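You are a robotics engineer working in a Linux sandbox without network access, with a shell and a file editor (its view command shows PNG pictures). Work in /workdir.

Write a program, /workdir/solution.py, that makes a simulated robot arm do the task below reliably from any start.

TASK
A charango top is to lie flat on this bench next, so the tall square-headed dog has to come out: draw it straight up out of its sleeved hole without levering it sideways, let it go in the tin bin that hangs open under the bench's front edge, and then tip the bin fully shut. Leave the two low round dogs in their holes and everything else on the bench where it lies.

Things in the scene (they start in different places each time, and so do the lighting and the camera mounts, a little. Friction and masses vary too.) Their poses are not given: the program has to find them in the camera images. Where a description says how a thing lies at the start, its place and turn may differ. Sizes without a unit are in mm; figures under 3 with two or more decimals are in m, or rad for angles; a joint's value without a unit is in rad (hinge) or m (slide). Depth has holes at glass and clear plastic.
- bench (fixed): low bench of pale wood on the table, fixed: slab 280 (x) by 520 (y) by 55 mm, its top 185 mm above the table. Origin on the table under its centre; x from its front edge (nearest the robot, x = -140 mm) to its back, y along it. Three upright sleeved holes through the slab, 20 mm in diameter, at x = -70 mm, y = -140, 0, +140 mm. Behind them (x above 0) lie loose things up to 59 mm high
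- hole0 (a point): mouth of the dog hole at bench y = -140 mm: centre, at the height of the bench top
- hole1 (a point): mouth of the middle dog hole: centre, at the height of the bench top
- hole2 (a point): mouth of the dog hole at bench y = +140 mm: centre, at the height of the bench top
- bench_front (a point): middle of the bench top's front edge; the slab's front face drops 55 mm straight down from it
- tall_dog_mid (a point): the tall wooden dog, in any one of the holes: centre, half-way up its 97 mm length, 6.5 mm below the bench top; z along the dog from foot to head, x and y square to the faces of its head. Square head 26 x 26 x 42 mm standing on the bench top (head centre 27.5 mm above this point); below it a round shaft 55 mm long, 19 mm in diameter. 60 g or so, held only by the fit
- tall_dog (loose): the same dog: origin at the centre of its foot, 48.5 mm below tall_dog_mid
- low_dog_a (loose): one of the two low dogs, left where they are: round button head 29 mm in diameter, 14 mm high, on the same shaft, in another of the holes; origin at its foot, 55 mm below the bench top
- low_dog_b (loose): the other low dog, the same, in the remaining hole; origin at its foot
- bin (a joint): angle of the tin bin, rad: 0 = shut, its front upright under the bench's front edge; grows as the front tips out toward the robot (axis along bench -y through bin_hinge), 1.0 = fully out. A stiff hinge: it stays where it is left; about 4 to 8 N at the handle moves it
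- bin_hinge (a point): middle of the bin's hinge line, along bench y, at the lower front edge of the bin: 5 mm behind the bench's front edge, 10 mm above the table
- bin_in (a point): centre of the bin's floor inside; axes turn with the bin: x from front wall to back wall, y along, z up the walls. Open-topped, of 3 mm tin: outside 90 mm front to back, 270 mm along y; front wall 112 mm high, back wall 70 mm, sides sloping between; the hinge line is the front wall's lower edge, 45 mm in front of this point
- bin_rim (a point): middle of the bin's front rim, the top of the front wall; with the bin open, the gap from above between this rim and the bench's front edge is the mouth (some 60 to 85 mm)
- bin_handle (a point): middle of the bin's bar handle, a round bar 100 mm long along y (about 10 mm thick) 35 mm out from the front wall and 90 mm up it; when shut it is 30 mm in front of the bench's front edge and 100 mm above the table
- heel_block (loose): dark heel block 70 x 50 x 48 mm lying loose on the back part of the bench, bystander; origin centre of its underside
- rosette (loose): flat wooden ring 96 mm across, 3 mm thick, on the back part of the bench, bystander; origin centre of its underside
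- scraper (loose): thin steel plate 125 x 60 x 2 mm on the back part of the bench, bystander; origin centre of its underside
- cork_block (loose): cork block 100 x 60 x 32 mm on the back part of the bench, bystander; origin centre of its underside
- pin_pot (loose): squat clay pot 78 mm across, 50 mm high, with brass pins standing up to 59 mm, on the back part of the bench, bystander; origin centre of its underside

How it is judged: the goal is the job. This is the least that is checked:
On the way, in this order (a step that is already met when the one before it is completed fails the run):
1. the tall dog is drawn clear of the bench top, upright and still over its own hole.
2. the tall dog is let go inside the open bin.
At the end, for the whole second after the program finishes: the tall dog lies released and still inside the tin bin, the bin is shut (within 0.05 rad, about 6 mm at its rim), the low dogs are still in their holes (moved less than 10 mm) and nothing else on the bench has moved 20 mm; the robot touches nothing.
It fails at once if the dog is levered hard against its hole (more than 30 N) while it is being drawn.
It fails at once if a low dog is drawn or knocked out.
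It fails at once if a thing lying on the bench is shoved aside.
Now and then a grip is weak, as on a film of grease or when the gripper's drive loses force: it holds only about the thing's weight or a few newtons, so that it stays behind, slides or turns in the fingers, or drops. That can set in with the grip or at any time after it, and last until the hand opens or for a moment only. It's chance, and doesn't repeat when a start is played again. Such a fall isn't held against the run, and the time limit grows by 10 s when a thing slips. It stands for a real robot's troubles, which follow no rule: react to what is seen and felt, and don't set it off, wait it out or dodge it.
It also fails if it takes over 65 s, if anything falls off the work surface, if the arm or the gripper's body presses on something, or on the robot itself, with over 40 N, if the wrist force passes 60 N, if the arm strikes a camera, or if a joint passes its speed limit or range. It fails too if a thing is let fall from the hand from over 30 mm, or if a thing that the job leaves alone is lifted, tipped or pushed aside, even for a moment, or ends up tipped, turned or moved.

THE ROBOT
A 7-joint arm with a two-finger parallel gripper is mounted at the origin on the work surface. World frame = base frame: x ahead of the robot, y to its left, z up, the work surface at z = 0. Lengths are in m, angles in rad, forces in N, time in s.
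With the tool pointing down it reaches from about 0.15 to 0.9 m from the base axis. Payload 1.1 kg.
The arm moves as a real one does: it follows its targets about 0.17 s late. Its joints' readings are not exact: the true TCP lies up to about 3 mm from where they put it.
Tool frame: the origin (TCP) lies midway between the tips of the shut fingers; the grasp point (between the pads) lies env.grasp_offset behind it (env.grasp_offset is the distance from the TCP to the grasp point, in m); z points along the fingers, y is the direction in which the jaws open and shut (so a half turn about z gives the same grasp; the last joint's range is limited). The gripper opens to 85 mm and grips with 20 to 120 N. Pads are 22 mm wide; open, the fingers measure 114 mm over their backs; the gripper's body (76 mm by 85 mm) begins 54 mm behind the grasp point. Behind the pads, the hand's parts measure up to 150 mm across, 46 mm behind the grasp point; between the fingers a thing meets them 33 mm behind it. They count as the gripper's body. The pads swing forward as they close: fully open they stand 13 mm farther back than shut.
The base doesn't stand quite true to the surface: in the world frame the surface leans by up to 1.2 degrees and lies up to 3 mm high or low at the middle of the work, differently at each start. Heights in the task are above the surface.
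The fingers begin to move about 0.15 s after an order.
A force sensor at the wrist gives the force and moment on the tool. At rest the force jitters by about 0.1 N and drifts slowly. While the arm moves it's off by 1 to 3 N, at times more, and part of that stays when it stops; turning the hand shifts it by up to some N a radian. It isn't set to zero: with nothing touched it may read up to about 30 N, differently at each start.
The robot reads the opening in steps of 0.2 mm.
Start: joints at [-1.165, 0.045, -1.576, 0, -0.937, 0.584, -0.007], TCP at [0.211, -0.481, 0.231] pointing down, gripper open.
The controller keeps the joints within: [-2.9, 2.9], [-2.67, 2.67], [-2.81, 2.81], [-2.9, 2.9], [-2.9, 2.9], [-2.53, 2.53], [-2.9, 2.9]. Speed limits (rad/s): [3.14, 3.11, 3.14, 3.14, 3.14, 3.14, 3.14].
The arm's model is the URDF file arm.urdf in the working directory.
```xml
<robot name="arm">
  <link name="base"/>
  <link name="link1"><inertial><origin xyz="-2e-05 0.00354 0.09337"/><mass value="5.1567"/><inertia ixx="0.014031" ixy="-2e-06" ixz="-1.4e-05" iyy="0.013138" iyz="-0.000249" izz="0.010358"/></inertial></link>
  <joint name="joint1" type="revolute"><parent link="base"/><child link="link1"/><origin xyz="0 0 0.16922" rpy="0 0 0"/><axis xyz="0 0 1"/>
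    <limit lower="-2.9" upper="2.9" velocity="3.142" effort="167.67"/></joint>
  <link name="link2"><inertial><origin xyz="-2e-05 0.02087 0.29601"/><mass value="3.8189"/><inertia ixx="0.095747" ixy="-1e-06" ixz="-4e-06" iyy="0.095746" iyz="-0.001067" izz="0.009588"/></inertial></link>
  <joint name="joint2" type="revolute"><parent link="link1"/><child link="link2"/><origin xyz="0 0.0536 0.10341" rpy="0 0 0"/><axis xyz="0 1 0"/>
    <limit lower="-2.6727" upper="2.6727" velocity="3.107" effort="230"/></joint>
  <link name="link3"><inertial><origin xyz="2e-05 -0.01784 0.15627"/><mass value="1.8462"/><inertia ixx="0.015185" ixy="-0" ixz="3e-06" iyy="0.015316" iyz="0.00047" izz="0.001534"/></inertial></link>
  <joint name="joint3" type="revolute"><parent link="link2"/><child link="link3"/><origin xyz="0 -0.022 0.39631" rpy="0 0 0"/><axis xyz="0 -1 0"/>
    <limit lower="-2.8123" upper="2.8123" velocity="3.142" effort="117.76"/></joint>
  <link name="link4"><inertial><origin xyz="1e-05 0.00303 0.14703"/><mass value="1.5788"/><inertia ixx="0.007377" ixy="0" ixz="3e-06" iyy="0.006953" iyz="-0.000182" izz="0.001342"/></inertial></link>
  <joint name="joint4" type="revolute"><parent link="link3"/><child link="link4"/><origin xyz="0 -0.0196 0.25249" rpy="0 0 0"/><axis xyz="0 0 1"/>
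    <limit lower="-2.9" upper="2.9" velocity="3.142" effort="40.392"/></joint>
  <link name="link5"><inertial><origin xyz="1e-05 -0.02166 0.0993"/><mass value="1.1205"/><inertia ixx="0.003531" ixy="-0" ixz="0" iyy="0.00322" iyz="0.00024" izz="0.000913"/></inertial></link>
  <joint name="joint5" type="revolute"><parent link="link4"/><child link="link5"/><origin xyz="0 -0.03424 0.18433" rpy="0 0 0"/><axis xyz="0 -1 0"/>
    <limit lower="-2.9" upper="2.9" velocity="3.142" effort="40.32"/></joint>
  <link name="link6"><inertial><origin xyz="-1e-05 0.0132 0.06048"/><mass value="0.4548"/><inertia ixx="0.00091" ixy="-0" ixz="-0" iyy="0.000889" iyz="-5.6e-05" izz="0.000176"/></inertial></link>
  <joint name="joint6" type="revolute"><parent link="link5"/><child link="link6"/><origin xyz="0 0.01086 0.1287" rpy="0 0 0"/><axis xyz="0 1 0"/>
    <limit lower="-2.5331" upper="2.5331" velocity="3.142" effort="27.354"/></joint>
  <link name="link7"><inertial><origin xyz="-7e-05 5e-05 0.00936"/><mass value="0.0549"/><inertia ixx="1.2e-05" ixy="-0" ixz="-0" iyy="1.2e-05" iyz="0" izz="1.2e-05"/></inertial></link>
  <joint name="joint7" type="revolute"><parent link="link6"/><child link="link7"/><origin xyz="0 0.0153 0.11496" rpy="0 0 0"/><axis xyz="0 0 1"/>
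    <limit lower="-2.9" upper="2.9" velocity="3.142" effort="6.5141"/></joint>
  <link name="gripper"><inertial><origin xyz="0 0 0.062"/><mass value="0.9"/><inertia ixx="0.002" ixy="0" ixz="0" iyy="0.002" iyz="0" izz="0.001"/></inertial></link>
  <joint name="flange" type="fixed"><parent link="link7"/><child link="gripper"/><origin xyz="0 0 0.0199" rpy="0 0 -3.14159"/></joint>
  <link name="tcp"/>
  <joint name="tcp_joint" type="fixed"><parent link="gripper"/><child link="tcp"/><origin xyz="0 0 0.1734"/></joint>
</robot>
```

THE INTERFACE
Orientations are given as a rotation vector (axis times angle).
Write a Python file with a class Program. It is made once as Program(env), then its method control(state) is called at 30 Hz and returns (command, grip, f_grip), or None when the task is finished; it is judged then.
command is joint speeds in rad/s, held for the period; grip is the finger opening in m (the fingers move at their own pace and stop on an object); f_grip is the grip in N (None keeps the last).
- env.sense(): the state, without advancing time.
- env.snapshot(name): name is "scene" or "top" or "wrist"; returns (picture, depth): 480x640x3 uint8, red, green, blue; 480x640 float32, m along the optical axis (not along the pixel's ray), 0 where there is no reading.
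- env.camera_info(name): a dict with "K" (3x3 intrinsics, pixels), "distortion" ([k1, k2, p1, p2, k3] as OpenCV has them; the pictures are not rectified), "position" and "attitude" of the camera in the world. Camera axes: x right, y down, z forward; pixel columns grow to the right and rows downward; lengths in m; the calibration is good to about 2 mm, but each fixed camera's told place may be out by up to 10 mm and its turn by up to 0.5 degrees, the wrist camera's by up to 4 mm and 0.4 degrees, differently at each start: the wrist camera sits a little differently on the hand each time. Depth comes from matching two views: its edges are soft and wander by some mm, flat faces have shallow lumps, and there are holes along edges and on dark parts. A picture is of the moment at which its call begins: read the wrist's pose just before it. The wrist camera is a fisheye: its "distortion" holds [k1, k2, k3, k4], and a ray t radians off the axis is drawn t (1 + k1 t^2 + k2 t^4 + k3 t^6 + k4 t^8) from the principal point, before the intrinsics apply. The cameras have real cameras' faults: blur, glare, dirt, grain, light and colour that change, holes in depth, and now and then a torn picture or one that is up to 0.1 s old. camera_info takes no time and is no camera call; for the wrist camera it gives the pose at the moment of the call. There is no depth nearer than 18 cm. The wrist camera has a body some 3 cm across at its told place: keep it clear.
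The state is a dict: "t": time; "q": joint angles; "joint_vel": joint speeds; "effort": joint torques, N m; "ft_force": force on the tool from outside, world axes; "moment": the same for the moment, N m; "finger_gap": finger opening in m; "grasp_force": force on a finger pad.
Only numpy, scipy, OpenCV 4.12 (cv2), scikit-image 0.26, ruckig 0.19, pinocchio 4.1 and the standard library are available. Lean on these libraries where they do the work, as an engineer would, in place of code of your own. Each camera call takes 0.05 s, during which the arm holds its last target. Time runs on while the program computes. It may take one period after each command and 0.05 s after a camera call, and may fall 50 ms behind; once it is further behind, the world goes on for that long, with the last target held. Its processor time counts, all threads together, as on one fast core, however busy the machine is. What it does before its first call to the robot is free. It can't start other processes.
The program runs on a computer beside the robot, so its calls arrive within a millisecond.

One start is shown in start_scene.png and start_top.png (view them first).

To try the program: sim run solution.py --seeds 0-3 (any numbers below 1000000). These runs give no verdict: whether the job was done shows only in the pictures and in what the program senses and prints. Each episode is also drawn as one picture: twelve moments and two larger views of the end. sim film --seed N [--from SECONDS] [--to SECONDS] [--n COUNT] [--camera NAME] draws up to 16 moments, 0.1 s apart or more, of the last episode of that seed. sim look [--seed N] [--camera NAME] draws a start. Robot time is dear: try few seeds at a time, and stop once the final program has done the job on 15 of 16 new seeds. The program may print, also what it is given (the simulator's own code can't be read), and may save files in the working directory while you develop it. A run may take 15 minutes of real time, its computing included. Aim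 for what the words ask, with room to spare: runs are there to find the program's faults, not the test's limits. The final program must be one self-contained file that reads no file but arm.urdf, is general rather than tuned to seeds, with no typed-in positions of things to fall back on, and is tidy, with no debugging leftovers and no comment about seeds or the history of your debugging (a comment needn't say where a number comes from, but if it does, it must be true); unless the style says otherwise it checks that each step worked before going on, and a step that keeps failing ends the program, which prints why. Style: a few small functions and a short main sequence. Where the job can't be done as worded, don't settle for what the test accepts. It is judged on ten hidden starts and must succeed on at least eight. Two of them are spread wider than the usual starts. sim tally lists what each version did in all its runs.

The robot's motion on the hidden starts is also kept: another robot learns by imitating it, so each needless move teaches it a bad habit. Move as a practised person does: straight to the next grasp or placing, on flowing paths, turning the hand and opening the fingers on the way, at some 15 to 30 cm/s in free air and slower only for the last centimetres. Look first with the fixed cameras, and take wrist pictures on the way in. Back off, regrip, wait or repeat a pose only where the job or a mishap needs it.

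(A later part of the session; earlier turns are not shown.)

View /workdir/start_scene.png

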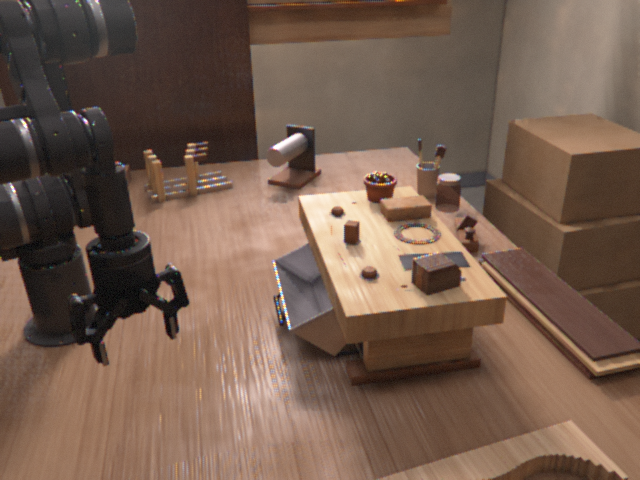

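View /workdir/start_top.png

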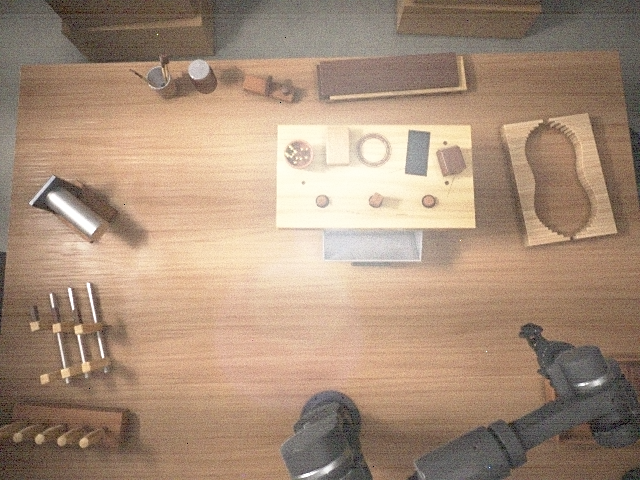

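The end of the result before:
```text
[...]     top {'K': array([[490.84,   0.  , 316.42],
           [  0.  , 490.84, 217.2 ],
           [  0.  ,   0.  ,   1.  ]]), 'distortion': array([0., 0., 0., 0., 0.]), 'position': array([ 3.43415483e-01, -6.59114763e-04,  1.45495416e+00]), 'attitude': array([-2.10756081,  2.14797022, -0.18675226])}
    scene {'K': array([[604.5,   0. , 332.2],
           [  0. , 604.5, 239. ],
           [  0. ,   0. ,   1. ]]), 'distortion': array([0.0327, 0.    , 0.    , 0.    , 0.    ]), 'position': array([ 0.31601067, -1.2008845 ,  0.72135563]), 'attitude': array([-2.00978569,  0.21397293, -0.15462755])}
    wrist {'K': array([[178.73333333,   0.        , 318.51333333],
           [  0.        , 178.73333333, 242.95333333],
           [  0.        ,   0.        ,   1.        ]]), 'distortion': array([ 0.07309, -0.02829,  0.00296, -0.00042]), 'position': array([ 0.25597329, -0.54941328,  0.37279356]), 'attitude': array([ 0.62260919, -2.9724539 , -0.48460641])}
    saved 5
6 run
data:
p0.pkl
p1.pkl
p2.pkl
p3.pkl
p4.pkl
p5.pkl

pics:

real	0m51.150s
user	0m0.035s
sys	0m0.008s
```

```bash
cd /workdir; cat > dev/v1.py <<'E'
import pickle,cv2,numpy as np
from scipy.spatial.transform import Rotation as Rot
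def cloud(i,z):
    v,u=np.mgrid[:480,:640]
    n=cv2.undistortPoints(np.stack([u,v],-1).reshape(-1,1,2).astype(np.float32),i['K'],i['distortion']).reshape(480,640,2)
    P=np.dstack([n*z[...,None],z])
    return P@Rot.from_rotvec(i['attitude']).as_matrix().T+i['position']
rows=[];rs=[]
for k in range(6):
    d=pickle.load(open(f'data/p{k}.pkl','rb'))
    for n,out in (('top',rows),('scene',rs)):
        i,p,z=d[n][0]
        P=cloud(i,z)
        h=cv2.applyColorMap(np.clip(P[...,2]/0.27*255,0,255).astype(np.uint8),cv2.COLORMAP_TURBO);h[z==0]=0
        im=np.hstack([p[...,::-1][60:330,170:560],h[60:330,170:560]]) if n=='top' else np.hstack([p[...,::-1][130:400,200:590],h[130:400,200:590]])
        out.append(im)
cv2.imwrite('dev/a.png',np.vstack([np.hstack(rows[i:i+2]) for i in (0,2,4)]))
cv2.imwrite('dev/b.png',np.vstack([np.hstack(rs[i:i+2]) for i in (0,2,4)]))
i,p,z=d['wrist'][0]
h=cv2.applyColorMap(np.clip(z/0.8*255,0,255).astype(np.uint8),cv2.COLORMAP_TURBO);h[z==0]=0
cv2.imwrite('dev/c.png',np.hstack([p[...,::-1],h]))
E
python dev/v1.py
```

View /workdir/dev/a.png

View /workdir/dev/b.png

View /workdir/dev/c.png

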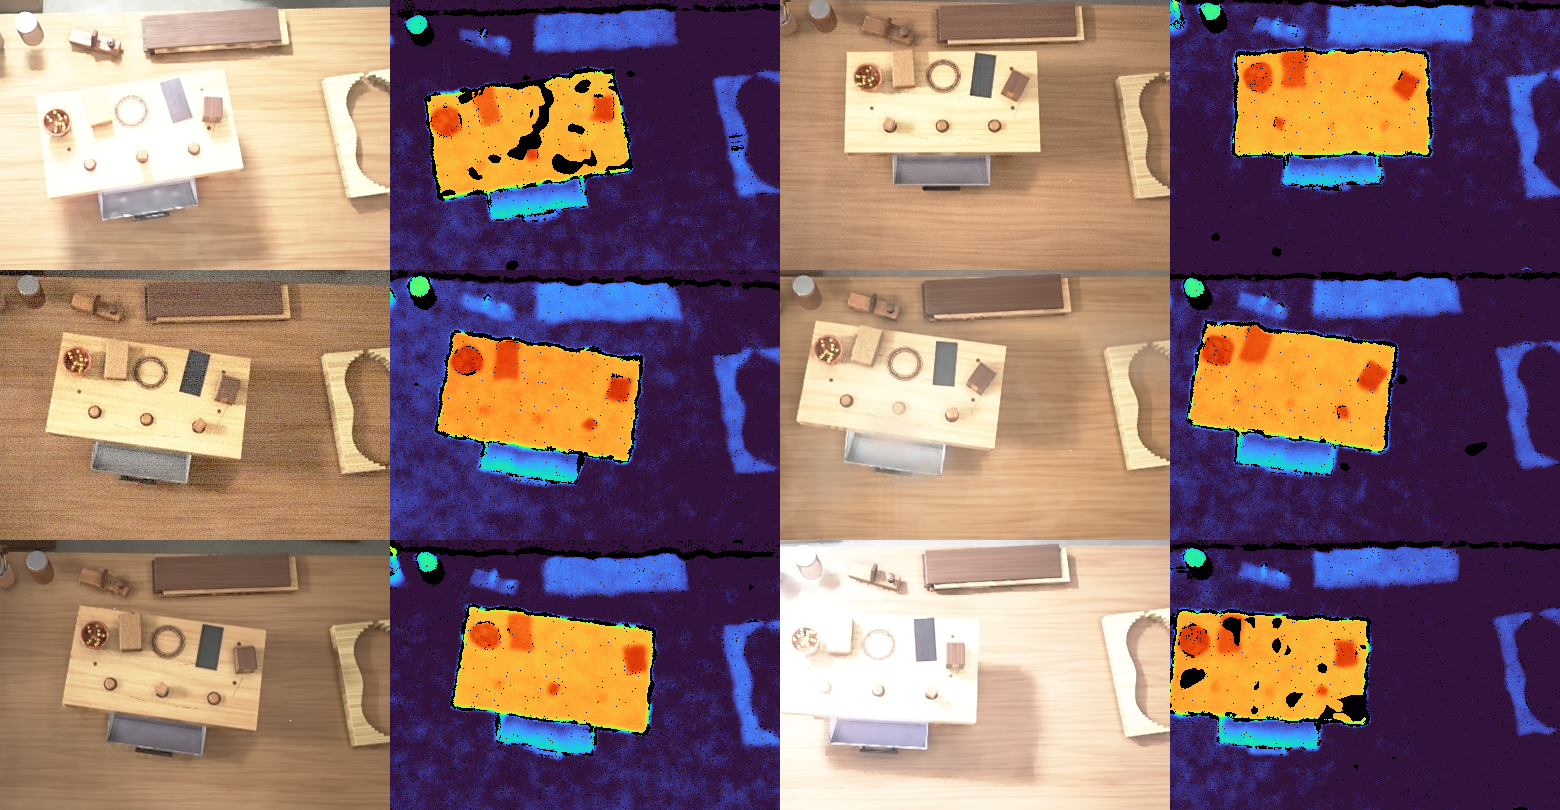

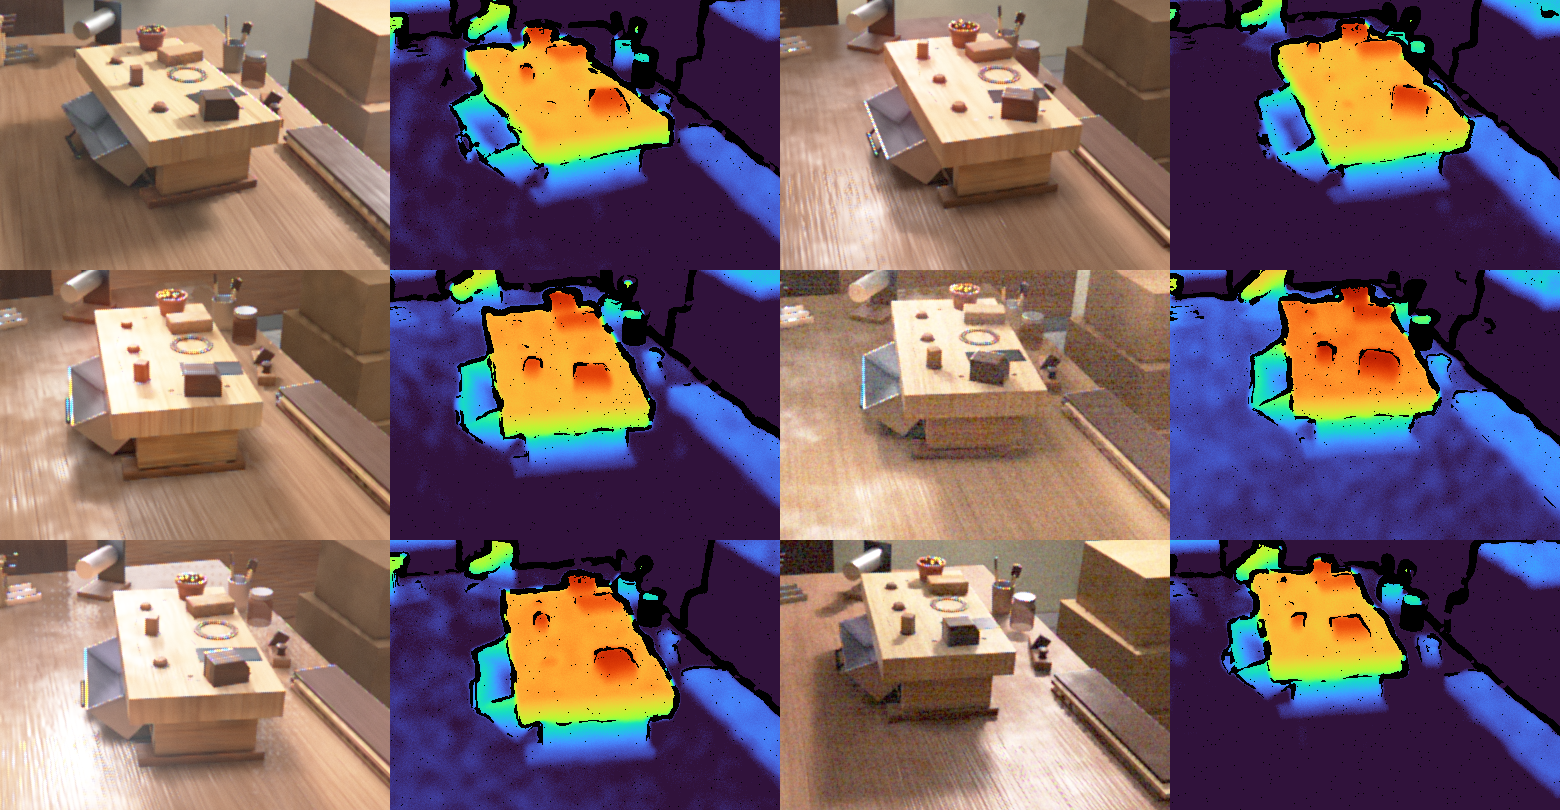

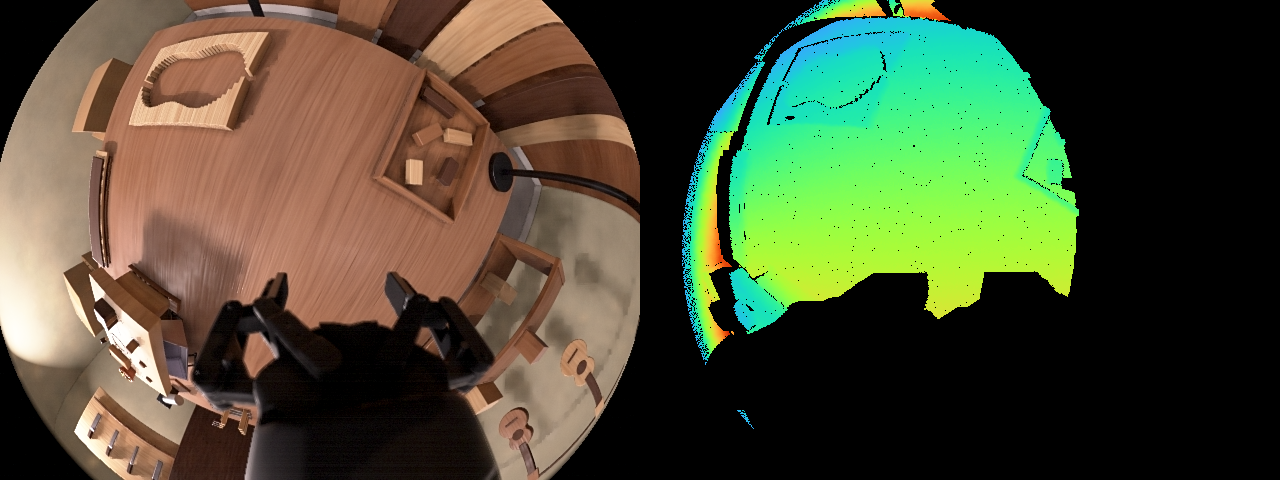

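```bash
cd /workdir; cat > dev/v2.py <<'E'
import pickle,cv2,numpy as np,time
import pinocchio as pin
from scipy.spatial.transform import Rotation as Rot
np.set_printoptions(precision=4,suppress=True,linewidth=150)
def cloud(i,z):
    v,u=np.mgrid[:480,:640]
    n=cv2.undistortPoints(np.stack([u,v],-1).reshape(-1,1,2).astype(np.float32),i['K'],i['distortion']).reshape(480,640,2)
    P=np.dstack([n*z[...,None],z])
    return P@Rot.from_rotvec(i['attitude']).as_matrix().T+i['position']
def plane(P,z0,tols):
    c=np.array([0,0,z0]);A=np.c_[P[:,:2],np.ones(len(P))]
    for t in tols:
        m=abs(A@c-P[:,2])<t; c=np.linalg.lstsq(A[m],P[m,2],rcond=None)[0]
    return c,(A@c-P[:,2])[m].std()
import matplotlib
E
python -c "import matplotlib; print(matplotlib.__version__)"; sed -i '$d' dev/v2.py; cat >> dev/v2.py <<'E'
ims=[]
for k in range(6):
    d=pickle.load(open(f'data/p{k}.pkl','rb'))
    row=[]
    for n in ('top','scene'):
      for j in (0,1):
        i,p,z=d[n][j]; P=cloud(i,z)
        Q=P[(z>0)&(P[...,0]>0.1)&(P[...,0]<0.95)&(abs(P[...,1])<.6)]
        c,s=plane(Q,0,(.03,.012,.008))
        h=P[...,2]-P[...,:2]@c[:2]-c[2]
        m=((z>0)&(abs(h-.185)<.012)&(P[...,0]>0.25)&(abs(P[...,1])<.6)).astype(np.uint8)
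        nn,l,st,_=cv2.connectedComponentsWithStats(cv2.morphologyEx(m,cv2.MORPH_CLOSE,np.ones((9,9))))
        m=(l==1+st[1:,4].argmax())&(m>0)
        r=cv2.minAreaRect(P[m][:,:2].astype(np.float32))
        c2,s2=plane(P[m],np.median(P[m][:,2]),(.02,.008))
        print(k,n,c,round(s,4),c2,round(s2,4),np.array(r[0]),np.array(r[1]),round(r[2],2))
        if j==0:
            a=np.radians((r[2]+45)%90-45); R=np.array([[np.cos(a),-np.sin(a)],[np.sin(a),np.cos(a)]])
            B=(P[...,:2]-r[0])@R
            mm=(z>0)&(abs(B[...,1])<.12)
            im=np.zeros((520,500,3),np.uint8)
            for x,hh in zip(B[mm][:,0],h[mm]): cv2.circle(im,(int((x+.28)*2000),int(500-hh*2000)),1,(255,255,255))
            cv2.rectangle(im,(280,130),(500,240),(0,255,0)); cv2.circle(im,(290,480),224,(0,0,255)); cv2.circle(im,(290,480),3,(0,0,255))
            row.append(cv2.resize(im,None,fx=.7,fy=.7,interpolation=cv2.INTER_AREA))
    ims.append(np.hstack(row))
cv2.imwrite('dev/a.png',np.vstack([np.hstack(ims[i:i+2]) for i in (0,2,4)]))
m=pin.buildModelFromUrdf('arm.urdf');D=m.createData();f=m.getFrameId('tcp')
pin.framesForwardKinematics(m,D,d['state']['q']);T=D.oMf[f];print(T)
i=d['wrist'][0][0];print(T.rotation.T@(i['position']-T.translation));print(T.rotation.T@Rot.from_rotvec(i['attitude']).as_matrix())
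E
python dev/v2.py
```

View /workdir/dev/a.png

```text
0 top [-0.0205  0.006   0.0119] 0.0037 [-0.01    0.0066  0.1899] 0.0034 [0.6467 0.0412] [0.2806 0.5151] 7.83
0 top [-0.0201  0.0059  0.0116] 0.0037 [-0.0187  0.0028  0.1953] 0.0036 [0.6496 0.04  ] [0.2814 0.5142] 7.8
0 scene [-0.016   0.0012  0.0077] 0.0027 [-0.0104  0.002   0.1889] 0.0032 [0.6534 0.0333] [0.2901 0.5501] 8.74
0 scene [-0.0157  0.0008  0.0075] 0.0028 [-0.0134  0.0071  0.1911] 0.0032 [0.6564 0.0305] [0.2928 0.5432] 8.21
1 top [ 0.0189 -0.0003 -0.0134] 0.0037 [0.0217 0.0021 0.1702] 0.0034 [ 0.7173 -0.0178] [0.2878 0.5243] 1.59
1 top [ 0.0184  0.0001 -0.0132] 0.0037 [0.0237 0.0024 0.1692] 0.0034 [ 0.7169 -0.0183] [0.286  0.5239] 1.57
1 scene [ 0.0214  0.0025 -0.0193] 0.0029 [0.0178 0.0107 0.1691] 0.0032 [ 0.7176 -0.0039] [0.2942 0.5413] 0.89
1 scene [ 0.0221  0.0022 -0.0198] 0.0028 [0.0147 0.0115 0.1716] 0.0032 [ 0.7141 -0.0042] [0.2866 0.5417] 0.96
2 top [0.0065 0.0153 0.002 ] 0.0037 [0.0107 0.0125 0.1843] 0.0034 [ 0.6768 -0.0086] [0.5242 0.2833] 82.88
2 top [0.0057 0.0154 0.0025] 0.0037 [0.0085 0.0142 0.1857] 0.0035 [ 0.678  -0.0078] [0.5218 0.2853] 82.74
2 scene [0.0009 0.0205 0.001 ] 0.0027 [0.007  0.023  0.1824] 0.003 [ 0.6662 -0.0048] [0.5321 0.28  ] 83.11
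2 scene [0.0018 0.0209 0.0008] 0.0028 [0.0099 0.0214 0.1811] 0.0031 [ 0.6637 -0.0027] [0.5387 0.2794] 83.6
3 top [-0.0012  0.0126  0.0022] 0.0037 [0.0024 0.0124 0.1851] 0.0034 [0.7064 0.0596] [0.5224 0.2864] 81.4
3 top [-0.0008  0.0125  0.002 ] 0.0036 [0.0047 0.0123 0.1836] 0.0034 [0.7059 0.06  ] [0.5237 0.2845] 81.36
3 scene [-0.0067  0.0171  0.0214] 0.0029 [-0.004   0.0189  0.2037] 0.0035 [0.7    0.0534] [0.5422 0.2855] 80.4
3 scene [-0.0065  0.0169  0.0213] 0.0029 [-0.0014  0.018   0.2017] 0.0033 [0.7014 0.0598] [0.5548 0.2858] 80.42
4 top [-0.0129 -0.001   0.0087] 0.0037 [-0.0166 -0.0024  0.1954] 0.0034 [ 0.6676 -0.0253] [0.5168 0.2796] 82.48
4 top [-0.0121 -0.0008  0.0082] 0.0037 [-0.0139 -0.0027  0.1938] 0.0035 [ 0.6674 -0.0259] [0.5118 0.2839] 82.26
4 scene [-0.0177 -0.0061  0.0139] 0.0027 [-0.0035  0.0047  0.1924] 0.003 [ 0.6704 -0.0234] [0.5436 0.2857] 82.7
4 scene [-0.0188 -0.006   0.0148] 0.0027 [-0.0109  0.0011  0.1961] 0.0029 [ 0.6682 -0.0191] [0.5497 0.285 ] 83.6
5 top [-0.0013  0.0177 -0.0003] 0.0037 [0.0029 0.016  0.1817] 0.0034 [0.661  0.1256] [0.5167 0.2828] 85.4
5 top [-0.001   0.0176 -0.0003] 0.0037 [0.0023 0.0174 0.1819] 0.0033 [0.6609 0.1247] [0.5194 0.2815] 86.18
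5 scene [-0.0048  0.0129 -0.0028] 0.0028 [-0.0072  0.0093  0.1841] 0.003 [0.6628 0.1363] [0.5604 0.2826] 86.56
5 scene [-0.0038  0.0146 -0.0027] 0.0029 [-0.0007  0.0237  0.1795] 0.0031 [0.6599 0.1344] [0.5546 0.2836] 87.35
  R =
    0.401231    -0.915977 -0.000514641
   -0.915976    -0.401231   0.00131405
 -0.00141013 -5.58405e-05    -0.999999
  p =  0.210461 -0.480512  0.230601

[ 0.0812 -0.0141 -0.1423]
[[ 0.0001 -0.9486 -0.3163]
 [ 1.      0.      0.0003]
 [-0.0003 -0.3163  0.9486]]
Traceback (most recent call last):
  File "<string>", line 1, in <module>
    import matplotlib; print(matplotlib.__version__)
    ^^^^^^^^^^^^^^^^^
ModuleNotFoundError: No module named 'matplotlib'
```

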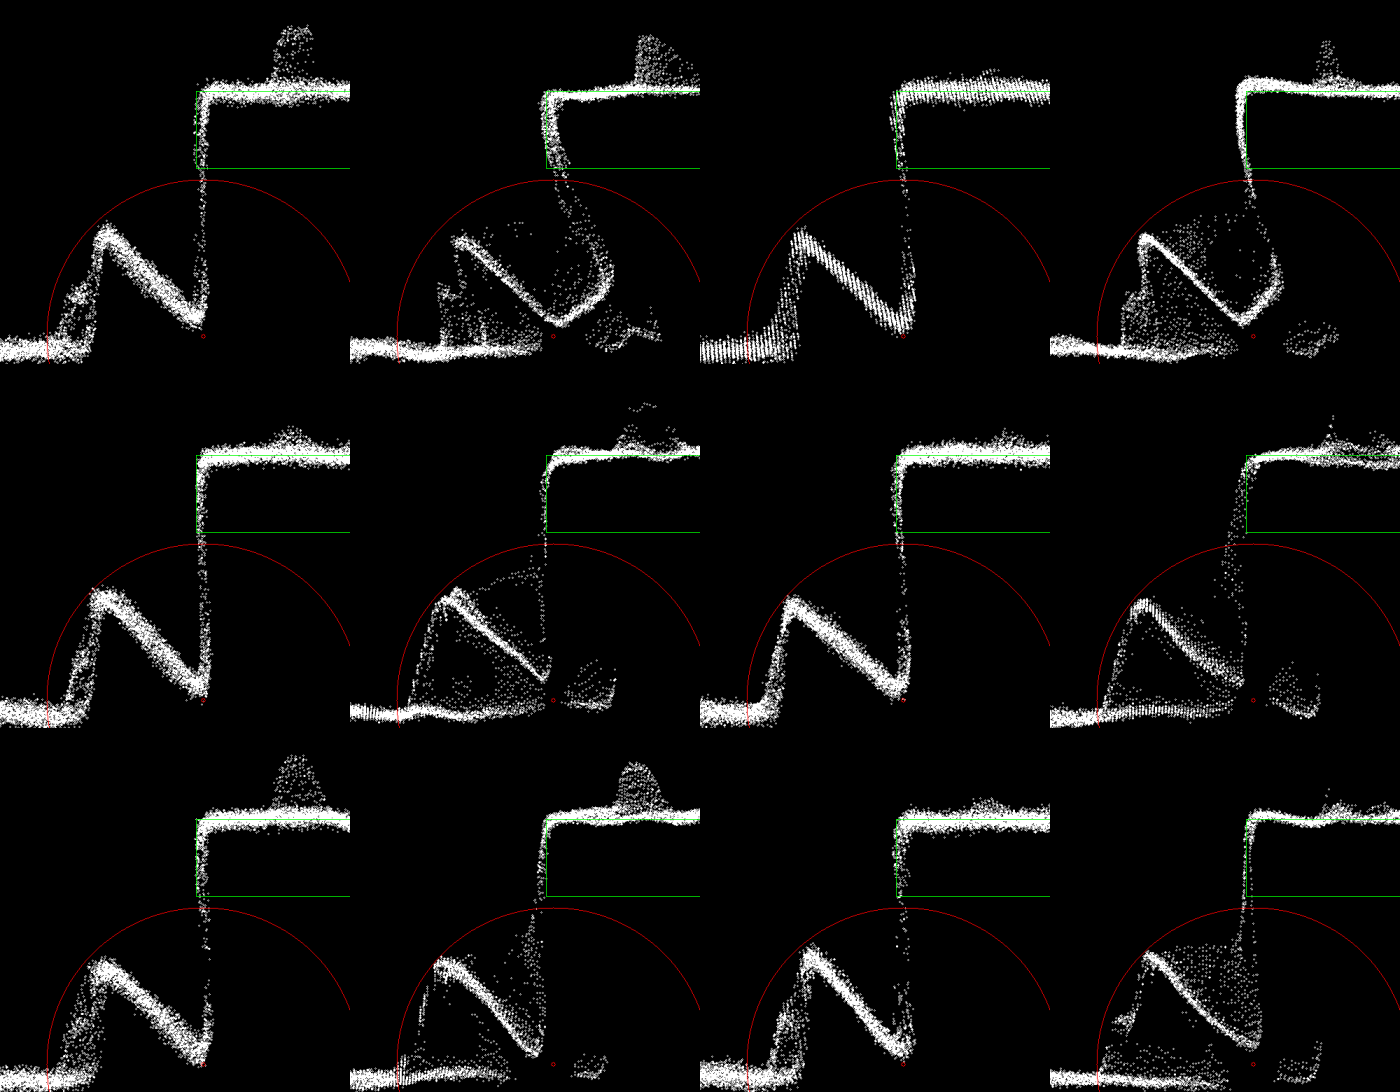

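```bash
cd /workdir; cat > dev/core.py <<'E'
import cv2, numpy as np, pinocchio as pin, pickle, os, time
from ruckig import InputParameter, OutputParameter, Ruckig
from scipy.spatial.transform import Rotation as Rot
np.set_printoptions(precision=4,suppress=True,linewidth=170)
DT=1/30
DOWN=np.diag([1.,-1,-1])
def rays(info,fish):
    uv=np.mgrid[:480,:640][::-1].transpose(1,2,0).reshape(-1,1,2).astype(np.float32)
    f=cv2.fisheye.undistortPoints if fish else cv2.undistortPoints
    n=f(uv,info['K'],info['distortion']).reshape(480,640,2)
    return np.dstack([n,np.ones((480,640),np.float32)])
def plane(P,z0,tols):
    c=np.array([0,0,z0]);A=np.c_[P[:,:2],np.ones(len(P))]
    for t in tols:
        m=abs(A@c-P[:,2])<t; c=np.linalg.lstsq(A[m],P[m,2],rcond=None)[0]
    return c
class Base:
    def __init__(s,env):
        s.env=env; s.m=pin.buildModelFromUrdf('arm.urdf'); s.D=s.m.createData(); s.f=s.m.getFrameId('tcp')
        s.rays={n:rays(env.camera_info(n),n=='wrist') for n in ('top','scene','wrist')}
        s.gen=None; s.grip=.085; s.force=20; s.log=[]; s.pics=[]; s.tag=''
    def fk(s,q):
        pin.framesForwardKinematics(s.m,s.D,q); return s.D.oMf[s.f].copy()
    def control(s,st):
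        s.st=st
        if s.gen is None:
            s.q=st['q'].copy(); T=s.fk(s.q)
            s.otg=Ruckig(6,DT); s.inp=InputParameter(6); s.out=OutputParameter(6)
            s.inp.current_position=np.r_[T.translation,Rot.from_matrix(T.rotation@DOWN).as_euler('ZYX')]
            s.gen=s.main()
        r=next(s.gen,None)
        s.log.append(dict(st,qc=s.q.copy(),p=s.fk(st['q']).translation,pc=np.array(s.inp.current_position),grip=s.grip,tag=s.tag))
        if r is None:
            name='data/%s_%d.pkl'%(s.name,round(abs(s.log[0]['ft_force'][2])*1000))
            pickle.dump((s.log,s.pics),open(name,'wb')); print(name)
        return r
    def snap(s,n):
        i=s.env.camera_info(n); st=s.env.sense(); p,z=s.env.snapshot(n); s.pics.append((n,s.tag,i,p,z,st))
        return (s.rays[n]*z[...,None])@Rot.from_rotvec(i['attitude']).as_matrix().T+i['position'],z>0
    def step(s,goal,v):
        i=s.inp; i.target_position=goal
        d=abs(goal[:3]-i.current_position[:3]); d=np.maximum(d/(np.linalg.norm(d)+1e-9),.3)
        i.max_velocity=np.r_[v*d,1.2,1.2,1.2]; i.max_acceleration=[1.]*3+[4.]*3; i.max_jerk=[8.]*3+[30.]*3
        s.otg.update(i,s.out); s.out.pass_to_input(i)
        x=np.array(i.current_position); R=Rot.from_euler('ZYX',x[3:]).as_matrix()@DOWN
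        q=s.q.copy()
        for k in range(3):
            T=s.fk(q); J=pin.computeFrameJacobian(s.m,s.D,q,s.f,pin.LOCAL_WORLD_ALIGNED)
            e=np.r_[x[:3]-T.translation,pin.log3(R@T.rotation.T)]
            q+=J.T@np.linalg.solve(J@J.T+1e-5*np.eye(6),e)
        c=np.clip((q-s.q)/DT,-2,2); s.q=s.q+c*DT
        return c,s.grip,s.force
    def move(s,goal,v,near=1e-5):
        while True:
            yield s.step(goal,v)
            if np.linalg.norm((goal-s.inp.current_position)*[1,1,1,.1,.1,.1])<near: return
    def hold(s,n):
        g=np.array(s.inp.target_position)
        for _ in range(n): yield s.step(g,.1)
    def survey(s):
        P,ok=s.snap('top'); s.snap('scene')
        roi=ok&(P[...,0]>.25)&(P[...,0]<.95)&(abs(P[...,1])<.6)
        c=plane(P[roi][::7],0,(.03,.012,.008)); h=P[...,2]-P[...,:2]@c[:2]-c[2]
        m=(roi&(abs(h-.185)<.012)).astype(np.uint8)
        nn,l,st,_=cv2.connectedComponentsWithStats(cv2.morphologyEx(m,cv2.MORPH_CLOSE,np.ones((9,9))))
        m=(l==1+st[1:,4].argmax())&(m>0)
        r=cv2.minAreaRect(P[m][:,:2].astype(np.float32)); a=np.radians((r[2]+45)%90-45)
        R=Rot.from_euler('z',a).as_matrix(); R=Rot.from_rotvec([c[1],-c[0],0]).as_matrix()@R
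        o=np.r_[r[0],0]; o[2]=o[:2]@c[:2]+c[2]+.185; o-=R[:,2]*.185
        B=(P[ok]-o)@R
        sc=[((np.hypot(B[:,0]+.07,B[:,1]-y)<.025)&(B[:,2]>.205)).sum() for y in (-.14,0,.14)]
        print(sc,o,a); s.R,s.o=R,o
        return (-.14,0,.14)[int(np.argmax(sc))]
    def pose(s,p,yaw=0,tilt=0):
        return np.r_[s.o+s.R@p,(Rot.from_matrix(s.R)*Rot.from_euler('ZY',[yaw,-tilt])).as_euler('ZYX')]
E
cat dev/core.py > dev/e1.py; cat >> dev/e1.py <<'E'
class Program(Base):
    name='e1'
    def main(s):
        y=s.survey()
        g=s.pose([-.07,y,.30])
        s.tag='way'
        for near in (.25,.15,.08,.04):
            yield from s.move(g,.3,near); s.snap('wrist')
        yield from s.move(g,.3); yield from s.hold(8)
        s.tag='hover'; s.snap('wrist'); s.snap('wrist'); print(s.st['q'])
        s.grip=.06
        yield from s.move(s.pose([-.07,y,.25]),.15); yield from s.hold(8)
        s.tag='low'; s.snap('wrist'); s.snap('scene');s.snap('top')
E
time sim run dev/e1.py --seeds 0-3; ls pics
```

```text
seed 0: ran (5.32 s, 0.07 s of it while the program computed)
  peaks (forces smoothed over 0.04 s; joint_speed as a share of its limit): {'wrist_N': 1.17, 'joint_speed': 0.19}
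  printed:
    [np.int64(85), np.int64(0), np.int64(0)] [0.7056 0.0622 0.0021] -0.14660795011524358
    [-0.1284  0.2445 -1.2226  0.0115 -0.9078  0.7685  0.0213]
    data/e1_10162.pkl
seed 1: ran (5.58 s, 0.1 s of it while the program computed)
  peaks (forces smoothed over 0.04 s; joint_speed as a share of its limit): {'wrist_N': 1.15, 'joint_speed': 0.21}
  printed:
    [np.int64(0), np.int64(128), np.int64(0)] [ 0.644   0.0411 -0.0011] 0.13461819915062512
    [ 0.0382  0.1666 -1.3076  0.0066 -0.9413  0.744  -0.0939]
    data/e1_2608.pkl
seed 2: ran (5.18 s, 0.13 s of it while the program computed)
  peaks (forces smoothed over 0.04 s; joint_speed as a share of its limit): {'wrist_N': 1.15, 'joint_speed': 0.19}
  printed:
    [np.int64(95), np.int64(0), np.int64(0)] [ 0.6794 -0.0053  0.0066] -0.12828486918328041
    [-0.2519  0.2062 -1.2591  0.0162 -0.9185  0.7526 -0.12  ]
    data/e1_8747.pkl
seed 3: ran (5.9 s, 0.05 s of it while the program computed)
  peaks (forces smoothed over 0.04 s; joint_speed as a share of its limit): {'wrist_N': 1.16, 'joint_speed': 0.21}
  printed:
    [np.int64(1), np.int64(0), np.int64(97)] [ 0.721  -0.0173 -0.    ] 0.0345989358385228
    [ 0.1803  0.3027 -1.1612 -0.0023 -0.8779  0.7806  0.1468]
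    data/e1_476.pkl
seed 0 drawn, picture: /workdir/pics/film_10_0.png
seed 1 drawn, picture: /workdir/pics/film_10_1.png
seed 2 drawn, picture: /workdir/pics/film_10_2.png
seed 3 drawn, picture: /workdir/pics/film_10_3.png
4 run
film_10_0.png
film_10_1.png
film_10_2.png
film_10_3.png

real	1m19.121s
user	0m0.052s
sys	0m0.016s
```

```bash
cd /workdir; cat > dev/v3.py <<'E'
import pickle,cv2,numpy as np,glob
rows=[]
for f in sorted(glob.glob('data/e1_*')):
    log,pics=pickle.load(open(f,'rb'))
    w=[p for p in pics if p[0]=='wrist']
    r=[]
    for p in (w[1],w[3],w[4],w[6]):
        r.append(p[3][80:380,170:470,::-1])
    z=w[4][4];h=cv2.applyColorMap(np.clip((z-.15)/0.15*255,0,255).astype(np.uint8),cv2.COLORMAP_TURBO);h[z==0]=0
    r.append(h[80:380,170:470])
    rows.append(np.hstack(r))
cv2.imwrite('dev/a.png',np.vstack(rows))
np.set_printoptions(precision=4,suppress=True,linewidth=170)
for l in log[::4]: print(round(l['t'],2),l['tag'],(l['pc'][:3]-l['p'])*1000,l['p'],l['ft_force'],l['moment'],l['finger_gap'])
E
python dev/v3.py
```

View /workdir/dev/a.png

View /workdir/pics/film_10_0.png

```text
0.13 way [0.0494 0.0494 0.0494] [ 0.2105 -0.4805  0.2306] [-0.2383 -2.2133 -8.7465] [ 0.0594 -0.1243  0.0285] 0.085386
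0.37 way [5.9565 6.3696 3.3479] [ 0.2106 -0.4808  0.231 ] [-0.3462 -2.3363 -8.7771] [ 0.0526 -0.1278  0.0398] 0.085386
0.5 way [24.8783 25.8643  5.965 ] [ 0.2138 -0.479   0.2334] [-1.0801 -3.2333 -9.2508] [ 0.014  -0.0657  0.0318] 0.084958
0.63 way [37.6658 38.9721  3.8286] [ 0.2304 -0.4659  0.2407] [-1.9054 -2.0006 -8.693 ] [ 0.0355 -0.0905  0.028 ] 0.084958
0.77 way [40.8915 41.6229  3.3579] [ 0.2568 -0.4424  0.2462] [-0.1748 -3.3566 -9.2544] [ 0.071  -0.1061  0.036 ] 0.084958
0.9 way [40.8783 41.8044  3.248 ] [ 0.2863 -0.4165  0.2514] [ 0.43   -3.3267 -8.262 ] [ 0.0845 -0.1186  0.0309] 0.084958
1.03 way [40.9451 41.2715  3.9315] [ 0.3158 -0.3898  0.2558] [-0.0288 -2.4068 -8.061 ] [ 0.0858 -0.1052  0.0266] 0.084958
1.17 way [42.2387 39.5037  6.51  ] [ 0.344  -0.3619  0.2583] [-0.7966 -2.7233 -8.9914] [ 0.1027 -0.0945  0.0232] 0.084958
1.3 way [42.1731 39.4428  4.5298] [ 0.3735 -0.3358  0.2654] [-0.0452 -3.6731 -8.985 ] [ 0.1249 -0.0937  0.0154] 0.084958
1.48 way [35.7494 32.5339  2.3047] [ 0.4093 -0.3028  0.2727] [ 0.4014 -2.5155 -9.9424] [ 0.1182 -0.0849  0.015 ] 0.084958
1.62 way [42.5461 37.0187  3.4596] [ 0.4319 -0.2813  0.2766] [ 0.0461 -2.2615 -9.5076] [ 0.118  -0.0546  0.0177] 0.084958
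1.8 way [32.8337 28.8957  1.6527] [ 0.4708 -0.2473  0.2835] [ 0.4893 -1.2676 -8.7465] [ 0.1901 -0.1324  0.0232] 0.084958
1.93 way [40.3235 34.9141  3.0371] [ 0.4924 -0.2276  0.2871] [-2.2114 -2.5853 -9.004 ] [ 0.1061 -0.0299  0.0168] 0.084958
2.12 way [33.5111 29.7047  1.6721] [ 0.5278 -0.1969  0.2935] [ 0.4278 -1.2967 -9.2391] [ 0.1624 -0.0947  0.017 ] 0.084958
2.3 way [26.4864 24.6401  1.5508] [ 0.5569 -0.1707  0.2986] [ 1.0274 -1.9472 -8.5167] [ 0.1642 -0.0688  0.0048] 0.084958
2.43 way [14.967  14.4353  2.6378] [ 0.5747 -0.1543  0.3012] [-0.593  -1.8399 -8.5947] [ 0.1528 -0.0537  0.0132] 0.084958
2.57 way [3.2329 3.3694 0.2662] [ 0.5865 -0.1432  0.3036] [ 0.254  -1.8147 -8.1618] [ 0.1755 -0.0651  0.0094] 0.084958
2.7 way [ 0.7141  1.0004 -0.6449] [ 0.589  -0.1408  0.3045] [-0.3296 -2.3441 -8.4084] [ 0.1427 -0.0268  0.01  ] 0.084958
2.93 hover [ 0.2609  0.857  -2.2651] [ 0.5895 -0.1405  0.3048] [-0.2889 -2.1024 -8.8422] [ 0.1374 -0.0304 -0.0035] 0.084958
3.07 hover [ -0.0551   0.7113 -15.159 ] [ 0.5899 -0.1402  0.3046] [-0.3217 -2.2255 -8.7751] [ 0.1393 -0.0242 -0.0022] 0.07939399999999999
3.2 hover [ -1.8119   0.9919 -29.2972] [ 0.5917 -0.1403  0.2989] [-0.3577 -2.4967 -7.6501] [ 0.1417 -0.0446  0.0036] 0.061204
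3.33 hover [ -0.7774   0.6073 -24.1336] [ 0.5908 -0.1398  0.2797] [ 0.3406 -2.7776 -8.5197] [ 0.1448 -0.0187  0.0042] 0.05992
3.47 hover [ 0.444   0.1786 -7.9788] [ 0.5896 -0.1392  0.2619] [-0.8848 -2.0501 -9.0605] [ 0.1426 -0.0195  0.0113] 0.05992
3.6 hover [ 0.2354  0.0352 -1.6387] [ 0.5898 -0.1391  0.2555] [-0.2098 -2.1775 -8.6245] [ 0.1402 -0.0199  0.0032] 0.05992
3.73 low [-0.5431  0.1723 -1.2246] [ 0.5906 -0.1392  0.2551] [-0.2642 -2.3113 -8.496 ] [ 0.1335 -0.0244  0.005 ] 0.05992
```

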